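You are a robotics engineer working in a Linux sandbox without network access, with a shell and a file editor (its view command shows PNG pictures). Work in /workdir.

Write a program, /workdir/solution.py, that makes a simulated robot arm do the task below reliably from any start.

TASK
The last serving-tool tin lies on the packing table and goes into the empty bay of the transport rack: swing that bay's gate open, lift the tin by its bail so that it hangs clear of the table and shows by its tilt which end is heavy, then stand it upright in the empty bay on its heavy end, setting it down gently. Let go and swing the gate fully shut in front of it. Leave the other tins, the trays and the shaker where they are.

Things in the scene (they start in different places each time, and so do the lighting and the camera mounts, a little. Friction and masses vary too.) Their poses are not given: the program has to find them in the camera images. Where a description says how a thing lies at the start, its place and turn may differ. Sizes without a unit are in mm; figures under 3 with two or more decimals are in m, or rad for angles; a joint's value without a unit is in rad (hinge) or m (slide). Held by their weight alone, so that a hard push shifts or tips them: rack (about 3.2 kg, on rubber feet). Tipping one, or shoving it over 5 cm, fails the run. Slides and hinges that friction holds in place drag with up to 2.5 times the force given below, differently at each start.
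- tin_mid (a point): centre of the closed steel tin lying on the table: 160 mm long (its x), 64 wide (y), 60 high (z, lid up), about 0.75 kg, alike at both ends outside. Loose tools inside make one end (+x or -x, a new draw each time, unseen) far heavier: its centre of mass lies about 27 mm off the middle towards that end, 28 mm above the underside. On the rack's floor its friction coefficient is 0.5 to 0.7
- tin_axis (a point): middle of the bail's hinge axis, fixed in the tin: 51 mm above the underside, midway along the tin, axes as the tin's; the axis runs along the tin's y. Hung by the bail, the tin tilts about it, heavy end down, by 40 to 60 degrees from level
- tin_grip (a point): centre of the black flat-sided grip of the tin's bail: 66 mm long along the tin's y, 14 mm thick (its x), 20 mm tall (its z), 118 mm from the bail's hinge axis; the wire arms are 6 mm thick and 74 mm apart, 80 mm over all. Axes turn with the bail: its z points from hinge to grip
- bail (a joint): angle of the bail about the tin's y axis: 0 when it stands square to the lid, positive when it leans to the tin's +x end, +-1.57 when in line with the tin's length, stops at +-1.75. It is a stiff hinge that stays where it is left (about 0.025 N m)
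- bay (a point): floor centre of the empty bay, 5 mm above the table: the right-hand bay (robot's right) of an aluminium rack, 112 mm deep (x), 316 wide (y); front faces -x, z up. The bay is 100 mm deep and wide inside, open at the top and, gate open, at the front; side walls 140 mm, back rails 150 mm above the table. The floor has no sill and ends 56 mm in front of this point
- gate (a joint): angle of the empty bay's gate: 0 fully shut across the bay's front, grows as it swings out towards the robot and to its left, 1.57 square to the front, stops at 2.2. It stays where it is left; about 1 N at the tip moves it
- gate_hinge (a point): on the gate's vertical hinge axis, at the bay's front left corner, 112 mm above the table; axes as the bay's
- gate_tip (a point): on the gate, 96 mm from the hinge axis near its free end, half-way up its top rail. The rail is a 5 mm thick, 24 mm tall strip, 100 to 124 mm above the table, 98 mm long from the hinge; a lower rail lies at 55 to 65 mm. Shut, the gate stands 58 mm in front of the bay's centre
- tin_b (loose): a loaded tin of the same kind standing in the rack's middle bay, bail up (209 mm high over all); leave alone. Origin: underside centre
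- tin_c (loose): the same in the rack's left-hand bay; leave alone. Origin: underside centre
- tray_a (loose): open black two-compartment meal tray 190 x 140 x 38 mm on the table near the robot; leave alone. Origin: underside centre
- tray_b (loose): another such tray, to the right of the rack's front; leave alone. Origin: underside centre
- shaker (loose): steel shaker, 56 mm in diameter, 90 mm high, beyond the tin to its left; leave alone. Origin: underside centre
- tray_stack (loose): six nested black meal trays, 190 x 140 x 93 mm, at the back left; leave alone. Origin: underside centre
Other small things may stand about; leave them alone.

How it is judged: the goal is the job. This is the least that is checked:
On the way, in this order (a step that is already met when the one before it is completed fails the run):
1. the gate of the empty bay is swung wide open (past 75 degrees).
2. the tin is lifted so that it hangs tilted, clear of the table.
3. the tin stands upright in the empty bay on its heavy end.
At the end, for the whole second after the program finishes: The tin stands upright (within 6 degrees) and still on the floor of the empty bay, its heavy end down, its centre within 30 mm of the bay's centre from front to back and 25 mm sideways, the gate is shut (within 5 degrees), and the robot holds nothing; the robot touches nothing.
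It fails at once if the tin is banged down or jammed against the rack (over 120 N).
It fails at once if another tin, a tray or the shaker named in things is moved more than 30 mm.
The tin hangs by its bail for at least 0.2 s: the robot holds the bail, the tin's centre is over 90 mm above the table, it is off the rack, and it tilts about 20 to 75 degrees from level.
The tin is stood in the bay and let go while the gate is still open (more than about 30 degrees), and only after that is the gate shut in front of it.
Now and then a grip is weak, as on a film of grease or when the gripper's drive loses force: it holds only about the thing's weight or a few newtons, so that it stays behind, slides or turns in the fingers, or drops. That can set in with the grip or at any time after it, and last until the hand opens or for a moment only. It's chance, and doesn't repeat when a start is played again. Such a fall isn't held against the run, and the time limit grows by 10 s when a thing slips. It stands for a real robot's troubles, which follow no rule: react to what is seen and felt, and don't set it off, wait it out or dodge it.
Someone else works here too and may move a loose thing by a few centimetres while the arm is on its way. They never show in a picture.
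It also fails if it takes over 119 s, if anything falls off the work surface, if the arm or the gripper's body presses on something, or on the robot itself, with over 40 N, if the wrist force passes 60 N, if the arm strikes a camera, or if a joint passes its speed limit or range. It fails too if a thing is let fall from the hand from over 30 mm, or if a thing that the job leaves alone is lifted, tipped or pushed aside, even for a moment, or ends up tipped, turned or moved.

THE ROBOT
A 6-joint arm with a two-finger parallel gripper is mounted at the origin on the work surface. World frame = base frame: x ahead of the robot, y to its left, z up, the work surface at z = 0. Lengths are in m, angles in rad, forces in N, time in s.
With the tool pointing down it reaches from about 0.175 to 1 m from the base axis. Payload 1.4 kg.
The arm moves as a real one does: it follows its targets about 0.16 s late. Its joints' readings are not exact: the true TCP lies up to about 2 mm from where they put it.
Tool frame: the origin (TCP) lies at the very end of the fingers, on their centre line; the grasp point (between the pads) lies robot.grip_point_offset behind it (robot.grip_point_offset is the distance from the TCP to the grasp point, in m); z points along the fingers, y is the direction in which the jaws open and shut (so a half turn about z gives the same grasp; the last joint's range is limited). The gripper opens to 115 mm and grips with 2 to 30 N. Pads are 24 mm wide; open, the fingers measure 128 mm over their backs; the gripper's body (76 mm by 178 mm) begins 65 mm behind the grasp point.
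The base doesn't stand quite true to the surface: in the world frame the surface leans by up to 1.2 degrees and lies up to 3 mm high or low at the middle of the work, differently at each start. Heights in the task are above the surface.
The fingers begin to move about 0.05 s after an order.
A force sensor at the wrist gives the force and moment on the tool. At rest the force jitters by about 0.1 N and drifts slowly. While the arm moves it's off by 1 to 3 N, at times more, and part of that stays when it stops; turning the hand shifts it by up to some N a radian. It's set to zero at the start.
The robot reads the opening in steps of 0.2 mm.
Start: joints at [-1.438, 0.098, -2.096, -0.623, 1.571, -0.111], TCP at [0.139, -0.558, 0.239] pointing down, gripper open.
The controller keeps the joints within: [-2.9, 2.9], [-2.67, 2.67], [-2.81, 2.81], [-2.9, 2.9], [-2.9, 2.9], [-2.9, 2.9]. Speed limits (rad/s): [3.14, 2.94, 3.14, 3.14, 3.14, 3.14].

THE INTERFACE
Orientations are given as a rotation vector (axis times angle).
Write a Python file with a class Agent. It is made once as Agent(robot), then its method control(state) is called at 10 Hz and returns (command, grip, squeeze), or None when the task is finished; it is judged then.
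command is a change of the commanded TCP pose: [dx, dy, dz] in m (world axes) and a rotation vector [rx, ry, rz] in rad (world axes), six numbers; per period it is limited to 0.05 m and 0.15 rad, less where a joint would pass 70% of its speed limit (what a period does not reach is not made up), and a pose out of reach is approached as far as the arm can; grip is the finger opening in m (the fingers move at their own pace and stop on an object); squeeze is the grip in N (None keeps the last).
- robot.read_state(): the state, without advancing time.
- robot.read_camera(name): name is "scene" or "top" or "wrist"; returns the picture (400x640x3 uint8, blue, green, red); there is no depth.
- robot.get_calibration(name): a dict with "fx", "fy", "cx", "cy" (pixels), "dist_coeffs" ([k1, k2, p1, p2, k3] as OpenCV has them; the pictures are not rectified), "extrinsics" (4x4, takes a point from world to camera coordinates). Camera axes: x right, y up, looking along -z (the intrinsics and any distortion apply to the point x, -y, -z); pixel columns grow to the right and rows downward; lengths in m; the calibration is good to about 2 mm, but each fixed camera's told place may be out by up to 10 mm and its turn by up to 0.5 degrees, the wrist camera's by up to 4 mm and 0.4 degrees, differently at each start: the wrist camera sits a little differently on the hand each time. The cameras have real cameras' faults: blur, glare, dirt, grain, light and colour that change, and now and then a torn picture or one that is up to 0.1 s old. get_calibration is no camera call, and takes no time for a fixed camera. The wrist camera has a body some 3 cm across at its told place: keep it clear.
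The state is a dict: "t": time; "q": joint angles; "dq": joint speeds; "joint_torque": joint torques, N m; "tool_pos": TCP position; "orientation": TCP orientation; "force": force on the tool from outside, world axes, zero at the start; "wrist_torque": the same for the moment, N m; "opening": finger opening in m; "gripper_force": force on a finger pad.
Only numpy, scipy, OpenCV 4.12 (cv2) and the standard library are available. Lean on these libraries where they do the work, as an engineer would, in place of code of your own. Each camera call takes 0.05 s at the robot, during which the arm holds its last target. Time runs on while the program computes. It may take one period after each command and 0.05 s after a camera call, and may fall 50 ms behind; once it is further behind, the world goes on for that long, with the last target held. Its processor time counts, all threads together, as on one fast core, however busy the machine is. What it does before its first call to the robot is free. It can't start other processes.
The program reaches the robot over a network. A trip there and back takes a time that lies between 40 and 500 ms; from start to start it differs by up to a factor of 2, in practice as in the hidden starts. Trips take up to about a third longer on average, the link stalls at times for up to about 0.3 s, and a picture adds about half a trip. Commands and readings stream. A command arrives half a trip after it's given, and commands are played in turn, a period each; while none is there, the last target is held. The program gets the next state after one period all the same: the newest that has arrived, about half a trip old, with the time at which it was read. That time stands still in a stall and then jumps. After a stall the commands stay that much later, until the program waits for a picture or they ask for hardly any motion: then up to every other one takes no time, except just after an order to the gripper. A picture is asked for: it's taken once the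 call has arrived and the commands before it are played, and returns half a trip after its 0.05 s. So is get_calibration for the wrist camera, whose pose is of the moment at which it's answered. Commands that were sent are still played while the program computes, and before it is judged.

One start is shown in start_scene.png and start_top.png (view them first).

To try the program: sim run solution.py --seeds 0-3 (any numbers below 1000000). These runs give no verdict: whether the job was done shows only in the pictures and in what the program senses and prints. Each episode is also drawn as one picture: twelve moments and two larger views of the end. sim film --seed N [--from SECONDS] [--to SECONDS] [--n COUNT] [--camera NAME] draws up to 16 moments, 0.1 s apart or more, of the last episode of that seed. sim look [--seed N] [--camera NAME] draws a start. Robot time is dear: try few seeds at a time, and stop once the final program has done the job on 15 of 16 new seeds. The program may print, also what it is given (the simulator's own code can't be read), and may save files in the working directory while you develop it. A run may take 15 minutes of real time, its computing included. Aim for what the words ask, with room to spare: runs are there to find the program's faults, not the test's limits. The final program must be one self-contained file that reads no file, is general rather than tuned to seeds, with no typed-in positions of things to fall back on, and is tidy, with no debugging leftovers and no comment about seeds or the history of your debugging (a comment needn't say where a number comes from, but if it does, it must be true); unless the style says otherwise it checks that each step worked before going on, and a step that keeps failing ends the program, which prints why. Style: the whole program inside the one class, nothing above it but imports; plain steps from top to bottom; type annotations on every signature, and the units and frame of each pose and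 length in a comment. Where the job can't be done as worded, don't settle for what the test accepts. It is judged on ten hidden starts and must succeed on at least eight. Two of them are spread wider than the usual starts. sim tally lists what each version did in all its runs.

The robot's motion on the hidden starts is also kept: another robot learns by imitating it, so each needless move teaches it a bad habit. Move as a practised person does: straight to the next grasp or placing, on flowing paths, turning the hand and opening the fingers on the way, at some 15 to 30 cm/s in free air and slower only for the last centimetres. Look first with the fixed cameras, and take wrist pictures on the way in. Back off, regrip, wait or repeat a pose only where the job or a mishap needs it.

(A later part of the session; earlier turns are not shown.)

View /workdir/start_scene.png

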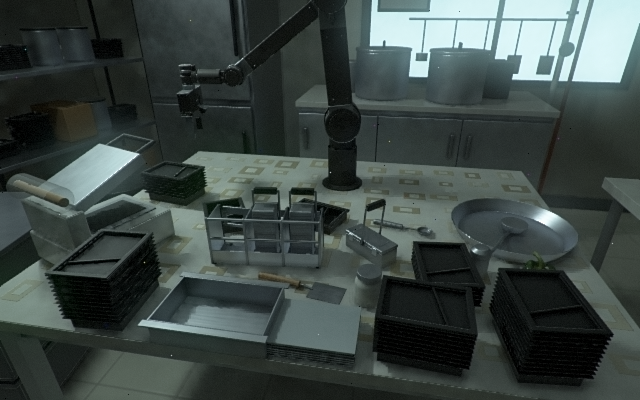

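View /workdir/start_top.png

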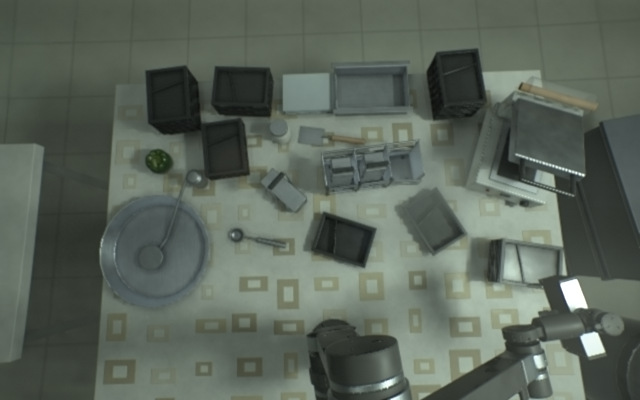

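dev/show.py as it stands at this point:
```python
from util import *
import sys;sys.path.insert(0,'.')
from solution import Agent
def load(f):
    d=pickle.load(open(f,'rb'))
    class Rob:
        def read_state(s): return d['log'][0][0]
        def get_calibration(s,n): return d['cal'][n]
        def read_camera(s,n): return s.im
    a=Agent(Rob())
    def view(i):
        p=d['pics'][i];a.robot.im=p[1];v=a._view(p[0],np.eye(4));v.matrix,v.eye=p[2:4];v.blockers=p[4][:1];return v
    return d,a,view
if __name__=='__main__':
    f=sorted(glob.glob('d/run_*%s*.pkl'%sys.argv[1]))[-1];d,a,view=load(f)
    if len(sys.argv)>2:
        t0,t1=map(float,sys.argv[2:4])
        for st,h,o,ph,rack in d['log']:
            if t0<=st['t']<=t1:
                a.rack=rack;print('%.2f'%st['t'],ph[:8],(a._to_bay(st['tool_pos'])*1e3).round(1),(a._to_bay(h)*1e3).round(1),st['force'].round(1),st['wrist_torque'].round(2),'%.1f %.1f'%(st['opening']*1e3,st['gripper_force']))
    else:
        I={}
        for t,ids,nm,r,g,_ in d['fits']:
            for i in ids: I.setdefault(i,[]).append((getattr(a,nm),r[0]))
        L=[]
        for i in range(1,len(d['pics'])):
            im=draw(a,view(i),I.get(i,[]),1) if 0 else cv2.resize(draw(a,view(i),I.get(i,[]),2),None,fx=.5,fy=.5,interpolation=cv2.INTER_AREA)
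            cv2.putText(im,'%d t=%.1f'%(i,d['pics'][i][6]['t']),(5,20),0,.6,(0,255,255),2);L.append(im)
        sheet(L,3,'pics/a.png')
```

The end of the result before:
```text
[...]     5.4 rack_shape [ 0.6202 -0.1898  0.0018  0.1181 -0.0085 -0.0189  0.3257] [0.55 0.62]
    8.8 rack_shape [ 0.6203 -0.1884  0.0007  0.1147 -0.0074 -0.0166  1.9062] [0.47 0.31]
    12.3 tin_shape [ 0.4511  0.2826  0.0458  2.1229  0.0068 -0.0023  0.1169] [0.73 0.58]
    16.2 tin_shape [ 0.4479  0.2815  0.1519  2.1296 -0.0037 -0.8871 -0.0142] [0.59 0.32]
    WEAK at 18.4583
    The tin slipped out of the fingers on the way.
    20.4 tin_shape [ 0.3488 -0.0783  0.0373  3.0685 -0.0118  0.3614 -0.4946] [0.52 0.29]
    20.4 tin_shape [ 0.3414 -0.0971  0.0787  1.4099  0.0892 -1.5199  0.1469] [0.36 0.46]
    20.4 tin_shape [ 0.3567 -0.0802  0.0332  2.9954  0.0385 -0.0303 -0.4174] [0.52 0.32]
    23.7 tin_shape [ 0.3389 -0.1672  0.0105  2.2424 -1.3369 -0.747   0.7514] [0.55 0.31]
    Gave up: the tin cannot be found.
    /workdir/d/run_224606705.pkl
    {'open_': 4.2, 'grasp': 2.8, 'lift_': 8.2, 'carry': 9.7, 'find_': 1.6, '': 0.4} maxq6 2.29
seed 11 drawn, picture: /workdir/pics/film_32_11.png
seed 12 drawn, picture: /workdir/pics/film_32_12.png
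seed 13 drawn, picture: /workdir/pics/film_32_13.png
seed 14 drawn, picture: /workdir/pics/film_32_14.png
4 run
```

```bash
cd /workdir; cat > dev/raw2.py <<'E'
from show import *
L=[]
for key,ids in eval(sys.argv[1]):
    d,a,view=load(glob.glob('d/run_*%s*.pkl'%key)[0])
    for i in ids:
        im=(255*(d['pics'][i][1]/255.)**.65).astype(np.uint8);cv2.putText(im,'%s %d'%(key,i),(5,20),0,.6,(0,255,255),2);L.append(im)
sheet(L,3,'pics/a.png')
E
python3 dev/raw2.py "[('3785',[7,8,9]),('6705',[7,8,9]),('2404',[7,8,9]),('5490',[8,9,17])]"; python3 dev/show.py 2404 33.5 37; python3 dev/show.py 5490 32.5 36
```

View /workdir/pics/a.png

```text
33.58 _grasp_b [-384.   221.   156.7] [-433.7  223.9   22.3] [ 0.7 -0.9 -0.3] [-0.07 -0.05  0.03] 60.0 0.0
33.68 _grasp_b [-381.4  222.   154.2] [-433.7  223.9   22.3] [ 1.  -0.2 -0.8] [-0.07 -0.05  0.01] 60.0 0.0
33.77 _grasp_b [-379.6  222.8  152.1] [-433.7  223.9   22.3] [ 0.9 -0.8  0.3] [-0.05 -0.04  0.01] 59.8 0.0
33.88 _grasp_b [-378.7  223.3  150.6] [-433.7  223.9   22.3] [ 1.1 -0.6  0.3] [-0.07 -0.04  0.01] 49.0 0.0
33.98 _grasp_b [-378.1  223.4  150.7] [-433.7  223.9   22.3] [ 0.8 -0.5  0.4] [-0.05 -0.02  0.01] 32.4 0.0
34.07 _grasp_b [-377.9  223.4  150.8] [-433.7  223.9   22.3] [ 1.  -0.8  0.1] [-0.07 -0.04  0.01] 19.1 0.0
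34.17 _grasp_b [-377.8  223.4  150.9] [-433.7  223.9   22.3] [ 0.8 -0.5  0. ] [-0.07 -0.04  0.02] 3.7 0.0
34.28 _grasp_b [-377.8  223.4  150.9] [-433.7  223.9   22.3] [ 0.7 -0.7  0.2] [-0.07 -0.03  0.01] 0.5 0.0
34.38 _grasp_b [-377.8  223.4  150.9] [-433.7  223.9   22.3] [ 0.9 -0.6  0.1] [-0.07 -0.04  0.03] 0.5 0.0
34.48 _grasp_b [-377.8  223.4  150.9] [-433.7  223.9   22.3] [ 0.6 -0.8  0.3] [-0.07 -0.04  0.02] 0.5 0.0
34.58 _grasp_b [-377.8  223.4  150.9] [-433.7  223.9   22.3] [ 0.6 -0.3  0.1] [-0.07 -0.05  0.01] 0.5 0.0
34.68 _grasp_b [-377.8  223.4  150.9] [-433.7  223.9   22.3] [ 0.6 -0.4  0. ] [-0.07 -0.05  0.02] 0.5 0.0
34.78 _grasp_b [-377.8  223.4  150.9] [-433.7  223.9   22.3] [ 0.8 -0.5  0.1] [-0.07 -0.03  0.01] 0.5 0.0
34.88 _grasp_b [-377.8  223.4  150.9] [-433.7  223.9   22.3] [ 0.8 -0.5  0. ] [-0.06 -0.05  0.03] 0.5 0.0
34.98 _find_lo [-377.8  223.4  150.9] [-433.7  223.9   25.1] [ 0.7 -0.5  0.2] [-0.05 -0.03  0.01] 0.5 0.0
35.08 _find_lo [-377.8  223.4  150.9] [-433.8  224.    33.3] [ 0.5 -0.4 -0. ] [-0.06 -0.05  0.01] 0.5 0.0
35.17 _find_lo [-377.8  223.4  150.9] [-434.   224.1   47.1] [ 0.6 -0.4  0.2] [-0.05 -0.04  0.01] 0.5 0.0
35.27 _find_lo [-377.8  223.4  150.9] [-434.2  224.1   66.4] [ 0.6 -0.5  0.1] [-0.07 -0.05 -0.  ] 0.5 0.0
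35.38 _find_lo [-378.5  223.4  150.8] [-434.4  224.3   90.9] [ 0.8 -0.8 -0.1] [-0.07 -0.05  0.02] 12.7 0.0
35.47 _find_lo [-379.6  223.5  152.7] [-434.7  224.4  116.7] [ 0.8 -0.9 -0.4] [-0.08 -0.04  0.01] 25.4 0.0
35.58 _find_lo [-379.5  223.5  161.7] [-434.9  224.5  142.6] [ 1.  -0.6 -0.2] [-0.07 -0.05  0.01] 42.5 0.0
35.68 _find_lo [-379.1  223.6  177.3] [-435.2  224.6  168.4] [-0.7 -0.9 -0. ] [-0.06 -0.06  0.02] 59.8 0.0
35.78 _find_lo [-378.7  223.7  197.4] [-435.4  224.7  194.3] [ 1.  -1.3  0. ] [-0.06 -0.04  0.02] 75.7 0.0
35.88 _find_lo [-378.2  223.8  219.9] [-435.5  224.8  217.9] [-0.   0.3  1. ] [-0.07 -0.04  0.02] 90.3 0.0
35.98 _find_lo [-378.   223.9  248.3] [-433.   224.7  235.8] [ 1.  -1.5 -3.3] [-0.07 -0.06  0.01] 107.6 0.0
36.07 _find_lo [-378.2  224.   270. ] [-424.5  224.1  247.6] [ 1.8 -1.6 -0.6] [-0.05 -0.06  0.02] 113.7 0.0
36.17 _find_lo [-378.7  224.1  297.9] [-408.   222.8  257.1] [ 0.8  0.2 -0.4] [-0.07 -0.06  0.  ] 114.9 0.0
36.28 _find_lo [-378.9  224.2  325.3] [-385.8  221.   267.2] [-0.4 -0.3  1.1] [-0.06 -0.03  0.03] 115.1 0.0
36.38 _find_lo [-378.1  224.2  348.3] [-362.3  219.2  277.9] [ 0.6 -0.5 -0.2] [-0.06 -0.02  0.01] 115.1 0.0
36.48 _find_lo [-374.8  223.9  365. ] [-340.   217.4  287.9] [ 0.4 -0.3  0.2] [-0.07 -0.    0.03] 115.1 0.0
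36.58 _find_lo [-365.1  223.   378.6] [-322.5  216.1  295.8] [-0.1 -0.1 -0.5] [-0.06 -0.01  0.02] 115.1 0.0
36.67 _find_lo [-350.7  221.8  387.6] [-310.   215.1  301.5] [ 0.7 -0.1  0.6] [-0.05 -0.01  0.03] 115.1 0.0
36.78 _find_lo [-328.2  220.   398.2] [-302.5  214.5  304.9] [ 1.1 -0.3  0.1] [-0.02 -0.03  0.01] 115.1 0.0
36.88 _find_lo [-307.3  218.5  407.3] [-300.   214.3  306. ] [ 1.4 -0.3 -1.8] [-0.03 -0.07  0.  ] 115.1 0.0
36.98 _find_lo [-284.2  216.8  417.2] [-300.   214.3  306. ] [0.5 0.8 0.7] [-0.01 -0.06  0.01] 115.1 0.0
32.56 _grasp_b [-321.7  352.5  321.5] [-301.5  307.2  168. ] [-0.8  0.9 -0.6] [ 0.08  0.31 -0.01] 60.0 0.0
32.65 _grasp_b [-316.1  355.6  319.4] [-298.5  307.   164.2] [-0.1  0.5 -0.1] [ 0.08  0.3  -0.  ] 60.0 0.0
32.75 _grasp_b [-308.6  359.2  315.9] [-295.5  306.9  160.5] [-0.9  1.4 -0.1] [ 0.1   0.31 -0.01] 60.0 0.0
32.86 _grasp_b [-299.1  362.2  309.6] [-293.8  306.8  158.4] [-0.7  1.3 -0.2] [0.12 0.29 0.  ] 60.0 0.0
32.96 _grasp_b [-292.   363.7  303.2] [-293.8  306.8  158.4] [ 0.1  1.2 -0.6] [0.11 0.29 0.02] 60.0 0.0
33.05 _grasp_b [-287.4  364.5  299.6] [-293.8  306.8  158.4] [-0.7  0.9  0.1] [0.1  0.29 0.  ] 60.0 0.0
33.15 _grasp_b [-283.3  365.2  297.5] [-293.8  306.8  158.4] [-0.5  1.3  0.2] [0.11 0.29 0.  ] 60.0 0.0
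33.23 _grasp_b [-280.5  365.6  295.6] [-293.8  306.8  158.4] [-0.4  0.7  0.1] [0.1 0.3 0. ] 60.0 0.0
33.36 _grasp_b [-277.9  365.8  293.6] [-293.8  306.8  158.4] [-0.4  1.   0.1] [0.12 0.31 0.01] 51.4 0.0
33.45 _grasp_b [-277.3  365.7  293.7] [-293.8  306.8  158.4] [-0.3  1.2 -0.2] [0.1  0.31 0.02] 37.6 0.0
33.56 _grasp_b [-277.1  365.7  294.2] [-293.8  306.8  158.4] [-0.4  1.1  0.1] [ 0.1   0.3  -0.01] 20.5 0.0
33.66 _grasp_b [-277.   365.7  294.4] [-293.8  306.8  158.4] [ 0.   0.9 -0.3] [ 0.11  0.31 -0.01] 5.2 0.0
33.76 _grasp_b [-277.   365.7  294.5] [-293.8  306.8  158.4] [-0.4  0.8 -0.2] [0.11 0.31 0.01] 0.6 0.0
33.84 _grasp_b [-277.   365.7  294.5] [-293.8  306.8  158.4] [-0.1  1.1 -0.2] [0.11 0.3  0.  ] 0.5 0.0
33.95 _grasp_b [-276.9  365.6  294.5] [-293.8  306.8  158.4] [-0.2  0.9  0.1] [ 0.11  0.32 -0.  ] 0.5 0.0
34.06 _grasp_b [-276.9  365.6  294.5] [-293.8  306.8  158.4] [-0.2  0.8 -0.1] [ 0.11  0.32 -0.  ] 0.5 0.0
34.14 _grasp_b [-276.9  365.6  294.5] [-293.8  306.8  158.4] [-0.2  0.7 -0. ] [ 0.1  0.3 -0. ] 0.5 0.0
34.26 _grasp_b [-276.9  365.6  294.5] [-293.8  306.8  158.4] [-0.   0.9  0.1] [0.1  0.31 0.  ] 0.5 0.0
34.34 _grasp_b [-276.9  365.6  294.5] [-293.8  306.8  158.4] [-0.1  0.9 -0.2] [ 0.1   0.31 -0.01] 0.5 0.0
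34.45 _find_lo [-276.9  365.6  294.5] [-293.8  306.8  161.2] [-0.3  0.9 -0.2] [ 0.09  0.3  -0.01] 0.5 0.0
34.56 _find_lo [-276.9  365.6  294.5] [-293.7  306.8  169.5] [ 0.   0.9 -0. ] [ 0.09  0.29 -0.  ] 0.5 0.0
34.66 _find_lo [-277.   365.6  294.4] [-293.6  306.8  183.4] [-0.3  0.9 -0.1] [ 0.12  0.3  -0.  ] 0.5 0.0
34.75 _find_lo [-277.   365.6  294.4] [-293.4  306.8  202.8] [-0.4  1.  -0.2] [ 0.1   0.3  -0.01] 0.5 0.0
34.85 _find_lo [-277.1  365.5  294.2] [-293.1  306.8  225.9] [-0.1  0.9  0.1] [0.1  0.29 0.  ] 8.0 0.0
34.96 _find_lo [-277.6  365.3  295. ] [-291.6  306.6  244.3] [-0.   1.1 -0.7] [0.11 0.33 0.  ] 24.2 0.0
35.05 _find_lo [-277.4  365.3  301.9] [-287.   305.9  256.3] [ 0.1  1.9 -0.6] [0.11 0.31 0.  ] 38.6 0.0
35.16 _find_lo [-277.   365.5  316.5] [-280.2  304.9  264.3] [-0.7  1.  -1.2] [ 0.12  0.33 -0.  ] 55.8 0.0
35.25 _find_lo [-276.6  365.7  333.6] [-270.9  303.4  273.1] [-0.2  2.8 -1.1] [ 0.1   0.31 -0.02] 70.4 0.0
35.35 _find_lo [-276.   365.9  355.7] [-259.7  301.7  283.6] [-0.4  0.  -1.4] [ 0.1   0.31 -0.01] 86.3 0.0
35.45 _find_lo [-274.6  366.   375.5] [-248.8  300.1  293.7] [-1.2  1.  -0.6] [0.09 0.29 0.  ] 102.2 0.0
35.56 _find_lo [-270.9  365.3  390.3] [-240.3  298.8  301.7] [-0.6  2.2 -0.6] [ 0.09  0.29 -0.03] 113.5 0.0
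35.64 _find_lo [-266.   364.4  398.2] [-234.2  297.9  307.4] [-1.3  1.   0.7] [ 0.1   0.27 -0.  ] 114.8 0.0
35.74 _find_lo [-257.8  362.9  406.7] [-230.5  297.3  310.8] [-0.5  0.9  1.4] [0.09 0.22 0.  ] 114.9 0.0
35.86 _find_lo [-245.3  360.8  418.8] [-229.3  297.1  311.9] [0.6 0.5 1.1] [0.08 0.14 0.  ] 115.1 0.0
35.95 _find_lo [-234.7  359.2  428.7] [-229.3  297.1  311.9] [0.4 0.3 0.5] [ 0.08  0.07 -0.01] 115.1 0.0
```

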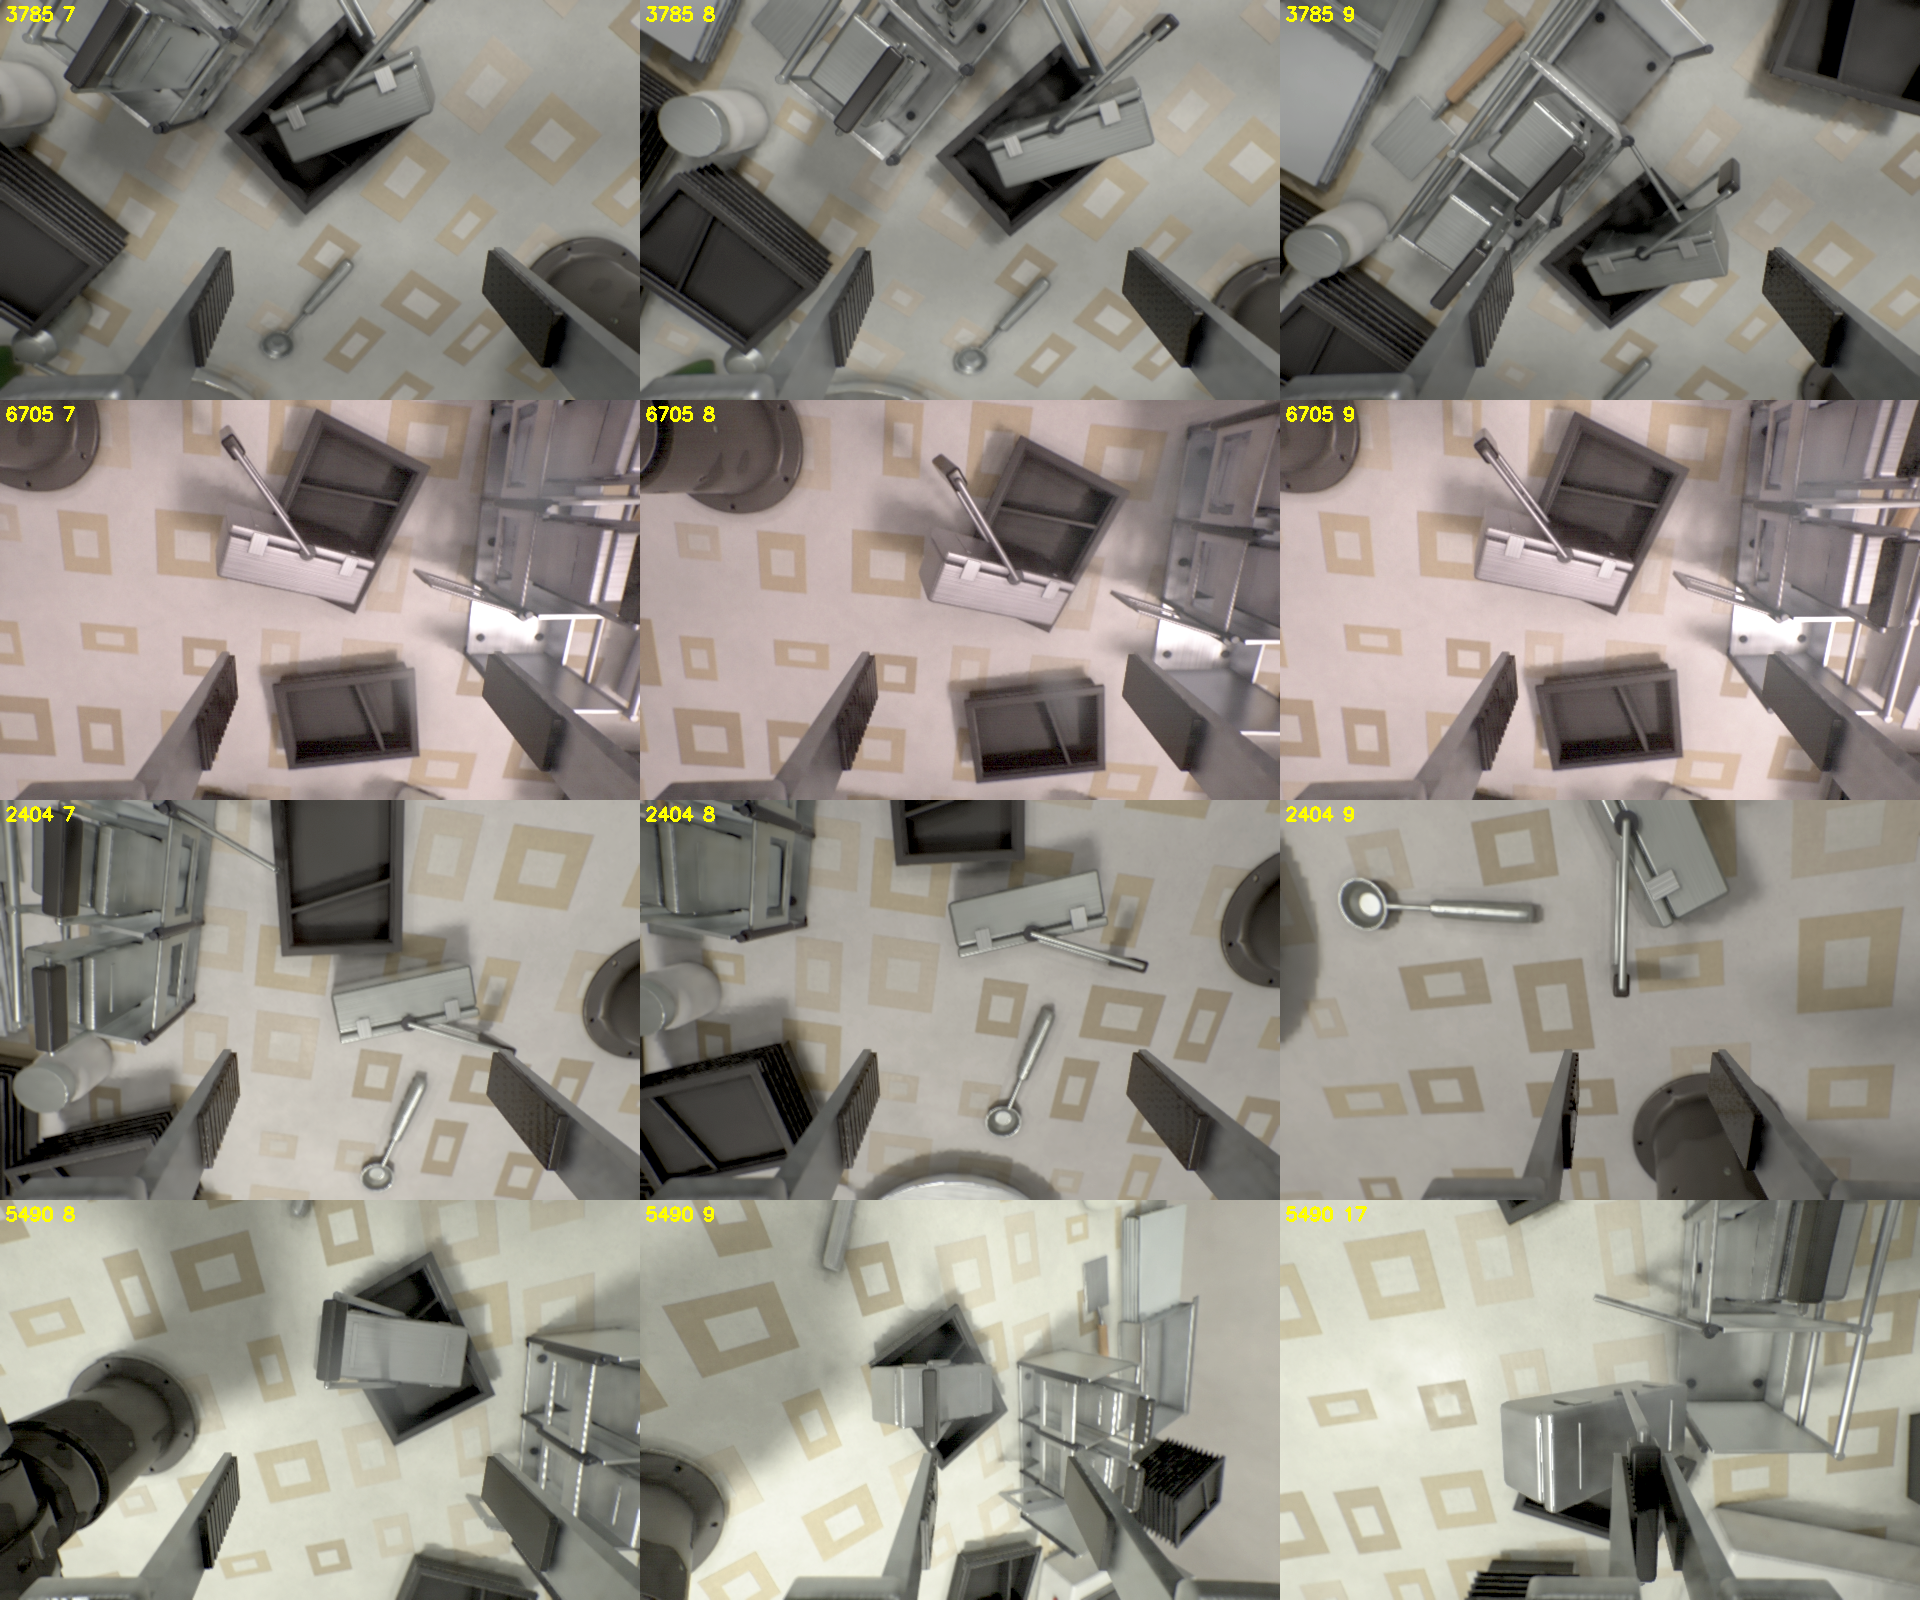

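```bash
cd /workdir; cat > dev/q.py <<'E'
from show import *
for key,t0,t1 in (('2404',29,34.5),('5490',28,33.6)):
    d,a,view=load(glob.glob('d/run_*%s*.pkl'%key)[0])
    for st,h,o,ph,rack in d['log'][::3]:
        if t0<st['t']<t1: print('%.1f'%st['t'],st['tool_pos'].round(3),h.round(3),st['q'].round(2))
# planar arm geometry from logged poses
from scipy.optimize import least_squares
Q=[];P=[]
for f in sorted(glob.glob('d/run_*.pkl'))[-6:]:
    for st,*_ in pickle.load(open(f,'rb'))['log'][::5]: Q.append(st['q']);P.append(tool(st))
Q=np.array(Q);P=np.array(P)
def res(x):
    w=P[:,:3,3]-x[0]*P[:,:3,2]
    r=w[:,0]*np.cos(Q[:,0])+w[:,1]*np.sin(Q[:,0]);z=w[:,2]
    a1=Q[:,1];a2=Q[:,1]-Q[:,2];a3=a2+Q[:,3]
    return np.r_[r-(x[1]*np.sin(a1)+x[2]*np.sin(a2)+x[4]*np.sin(a3)+x[5]*np.cos(a3)),z-(x[3]+x[1]*np.cos(a1)+x[2]*np.cos(a2)+x[4]*np.cos(a3)-x[5]*np.sin(a3))]
s=least_squares(res,[.2,.5,.5,.3,.05,0]);print(s.x,np.abs(s.fun).max())
E
python3 dev/q.py
```

```text
29.5 [0.373 0.096 0.305] [ 0.344  0.089  0.288 -1.199  0.02 ] [ 0.09 -0.5  -2.4  -0.32  1.57  1.5 ]
29.8 [0.363 0.094 0.299] [ 0.295  0.076  0.261 -0.829  0.055] [ 0.08 -0.53 -2.43 -0.33  1.57  1.42]
30.1 [0.325 0.085 0.278] [ 0.245  0.064  0.233 -0.454  0.091] [ 0.05 -0.66 -2.54 -0.33  1.59  1.11]
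30.4 [0.277 0.072 0.251] [ 0.208  0.054  0.212 -0.172  0.118] [-0.01 -0.87 -2.67 -0.27  1.62  0.69]
30.7 [0.228 0.06  0.224] [ 0.201  0.052  0.208 -0.117  0.123] [-0.11 -1.15 -2.77 -0.08  1.67  0.22]
31.0 [0.204 0.053 0.211] [ 0.201  0.052  0.208 -0.117  0.123] [-0.18 -1.31 -2.81  0.07  1.69 -0.04]
31.3 [0.201 0.053 0.208] [ 0.201  0.053  0.205 -0.117  0.123] [-0.19 -1.33 -2.81  0.1   1.69 -0.07]
32.1 [0.201 0.052 0.208] [ 0.203  0.058  0.168 -0.125  0.129] [-0.19 -1.33 -2.81  0.1   1.69 -0.08]
32.4 [0.204 0.053 0.207] [ 0.205  0.064  0.124 -0.133  0.135] [-0.19 -1.3  -2.81  0.07  1.7  -0.07]
32.7 [0.214 0.056 0.2  ] [ 0.207  0.07   0.081 -0.14   0.139] [-0.17 -1.19 -2.81 -0.02  1.7  -0.04]
33.0 [0.229 0.061 0.19 ] [ 0.208  0.075  0.041 -0.14   0.139] [-0.14 -1.04 -2.81 -0.15  1.7  -0.01]
33.3 [0.247 0.066 0.173] [ 0.208  0.077  0.025 -0.14   0.139] [-0.11 -0.84 -2.81 -0.33  1.71  0.02]
33.6 [0.259 0.071 0.156] [ 0.208  0.078  0.022 -0.14   0.139] [-0.08 -0.69 -2.81 -0.47  1.71  0.05]
33.9 [0.264 0.073 0.15 ] [ 0.208  0.078  0.022 -0.14   0.139] [-0.07 -0.63 -2.81 -0.53  1.71  0.05]
34.2 [0.265 0.073 0.15 ] [ 0.208  0.078  0.022 -0.14   0.139] [-0.07 -0.63 -2.81 -0.53  1.71  0.06]
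34.5 [0.265 0.073 0.15 ] [ 0.208  0.078  0.022 -0.14   0.139] [-0.07 -0.63 -2.81 -0.53  1.71  0.06]
28.7 [0.288 0.019 0.308] [ 0.271  0.036  0.284  1.348 -0.205] [-0.16 -0.86 -2.52 -0.09  1.57 -1.5 ]
29.0 [0.283 0.024 0.301] [ 0.245  0.062  0.247  1.354 -0.525] [-0.14 -0.92 -2.58 -0.15  1.56 -1.48]
29.3 [0.261 0.047 0.276] [ 0.235  0.072  0.234  1.356 -0.641] [-0.   -1.21 -2.79 -0.31  1.49 -1.36]
29.6 [0.248 0.082 0.313] [ 0.235  0.072  0.234  1.356 -0.641] [ 0.29 -1.34 -2.81 -0.37  1.31 -1.13]
29.9 [0.243 0.093 0.322] [ 0.235  0.072  0.234  1.356 -0.641] [ 0.39 -1.35 -2.81 -0.38  1.23 -1.04]
30.2 [0.243 0.093 0.322] [ 0.235  0.072  0.234  1.356 -0.641] [ 0.39 -1.34 -2.81 -0.38  1.23 -1.04]
30.5 [0.243 0.093 0.322] [ 0.235  0.072  0.234  1.356 -0.641] [ 0.39 -1.34 -2.81 -0.38  1.23 -1.04]
31.5 [0.243 0.093 0.322] [ 0.248  0.088  0.299  1.351 -0.603] [ 0.39 -1.34 -2.81 -0.38  1.23 -1.04]
31.8 [0.244 0.094 0.324] [ 0.255  0.079  0.257  1.367 -0.636] [ 0.38 -1.35 -2.81 -0.39  1.24 -1.04]
32.1 [0.251 0.098 0.323] [ 0.263  0.071  0.215  1.384 -0.669] [ 0.39 -1.29 -2.81 -0.45  1.23 -1.04]
32.4 [0.263 0.104 0.32 ] [ 0.279  0.063  0.176  1.393 -0.689] [ 0.41 -1.18 -2.81 -0.55  1.22 -1.04]
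32.6 [0.279 0.112 0.315] [ 0.292  0.061  0.16   1.394 -0.69 ] [ 0.42 -1.05 -2.81 -0.68  1.2  -1.05]
33.0 [0.305 0.117 0.299] [ 0.297  0.06   0.154  1.394 -0.69 ] [ 0.4  -0.85 -2.81 -0.88  1.21 -1.07]
33.2 [0.316 0.117 0.292] [ 0.297  0.06   0.154  1.394 -0.69 ] [ 0.38 -0.76 -2.81 -0.97  1.22 -1.08]
33.6 [0.32  0.117 0.29 ] [ 0.297  0.06   0.154  1.394 -0.69 ] [ 0.38 -0.74 -2.81 -1.    1.22 -1.09]
[ 0.2119  0.4344  0.4439  0.277   0.1684 -0.    ] 4.440892098500626e-16
```

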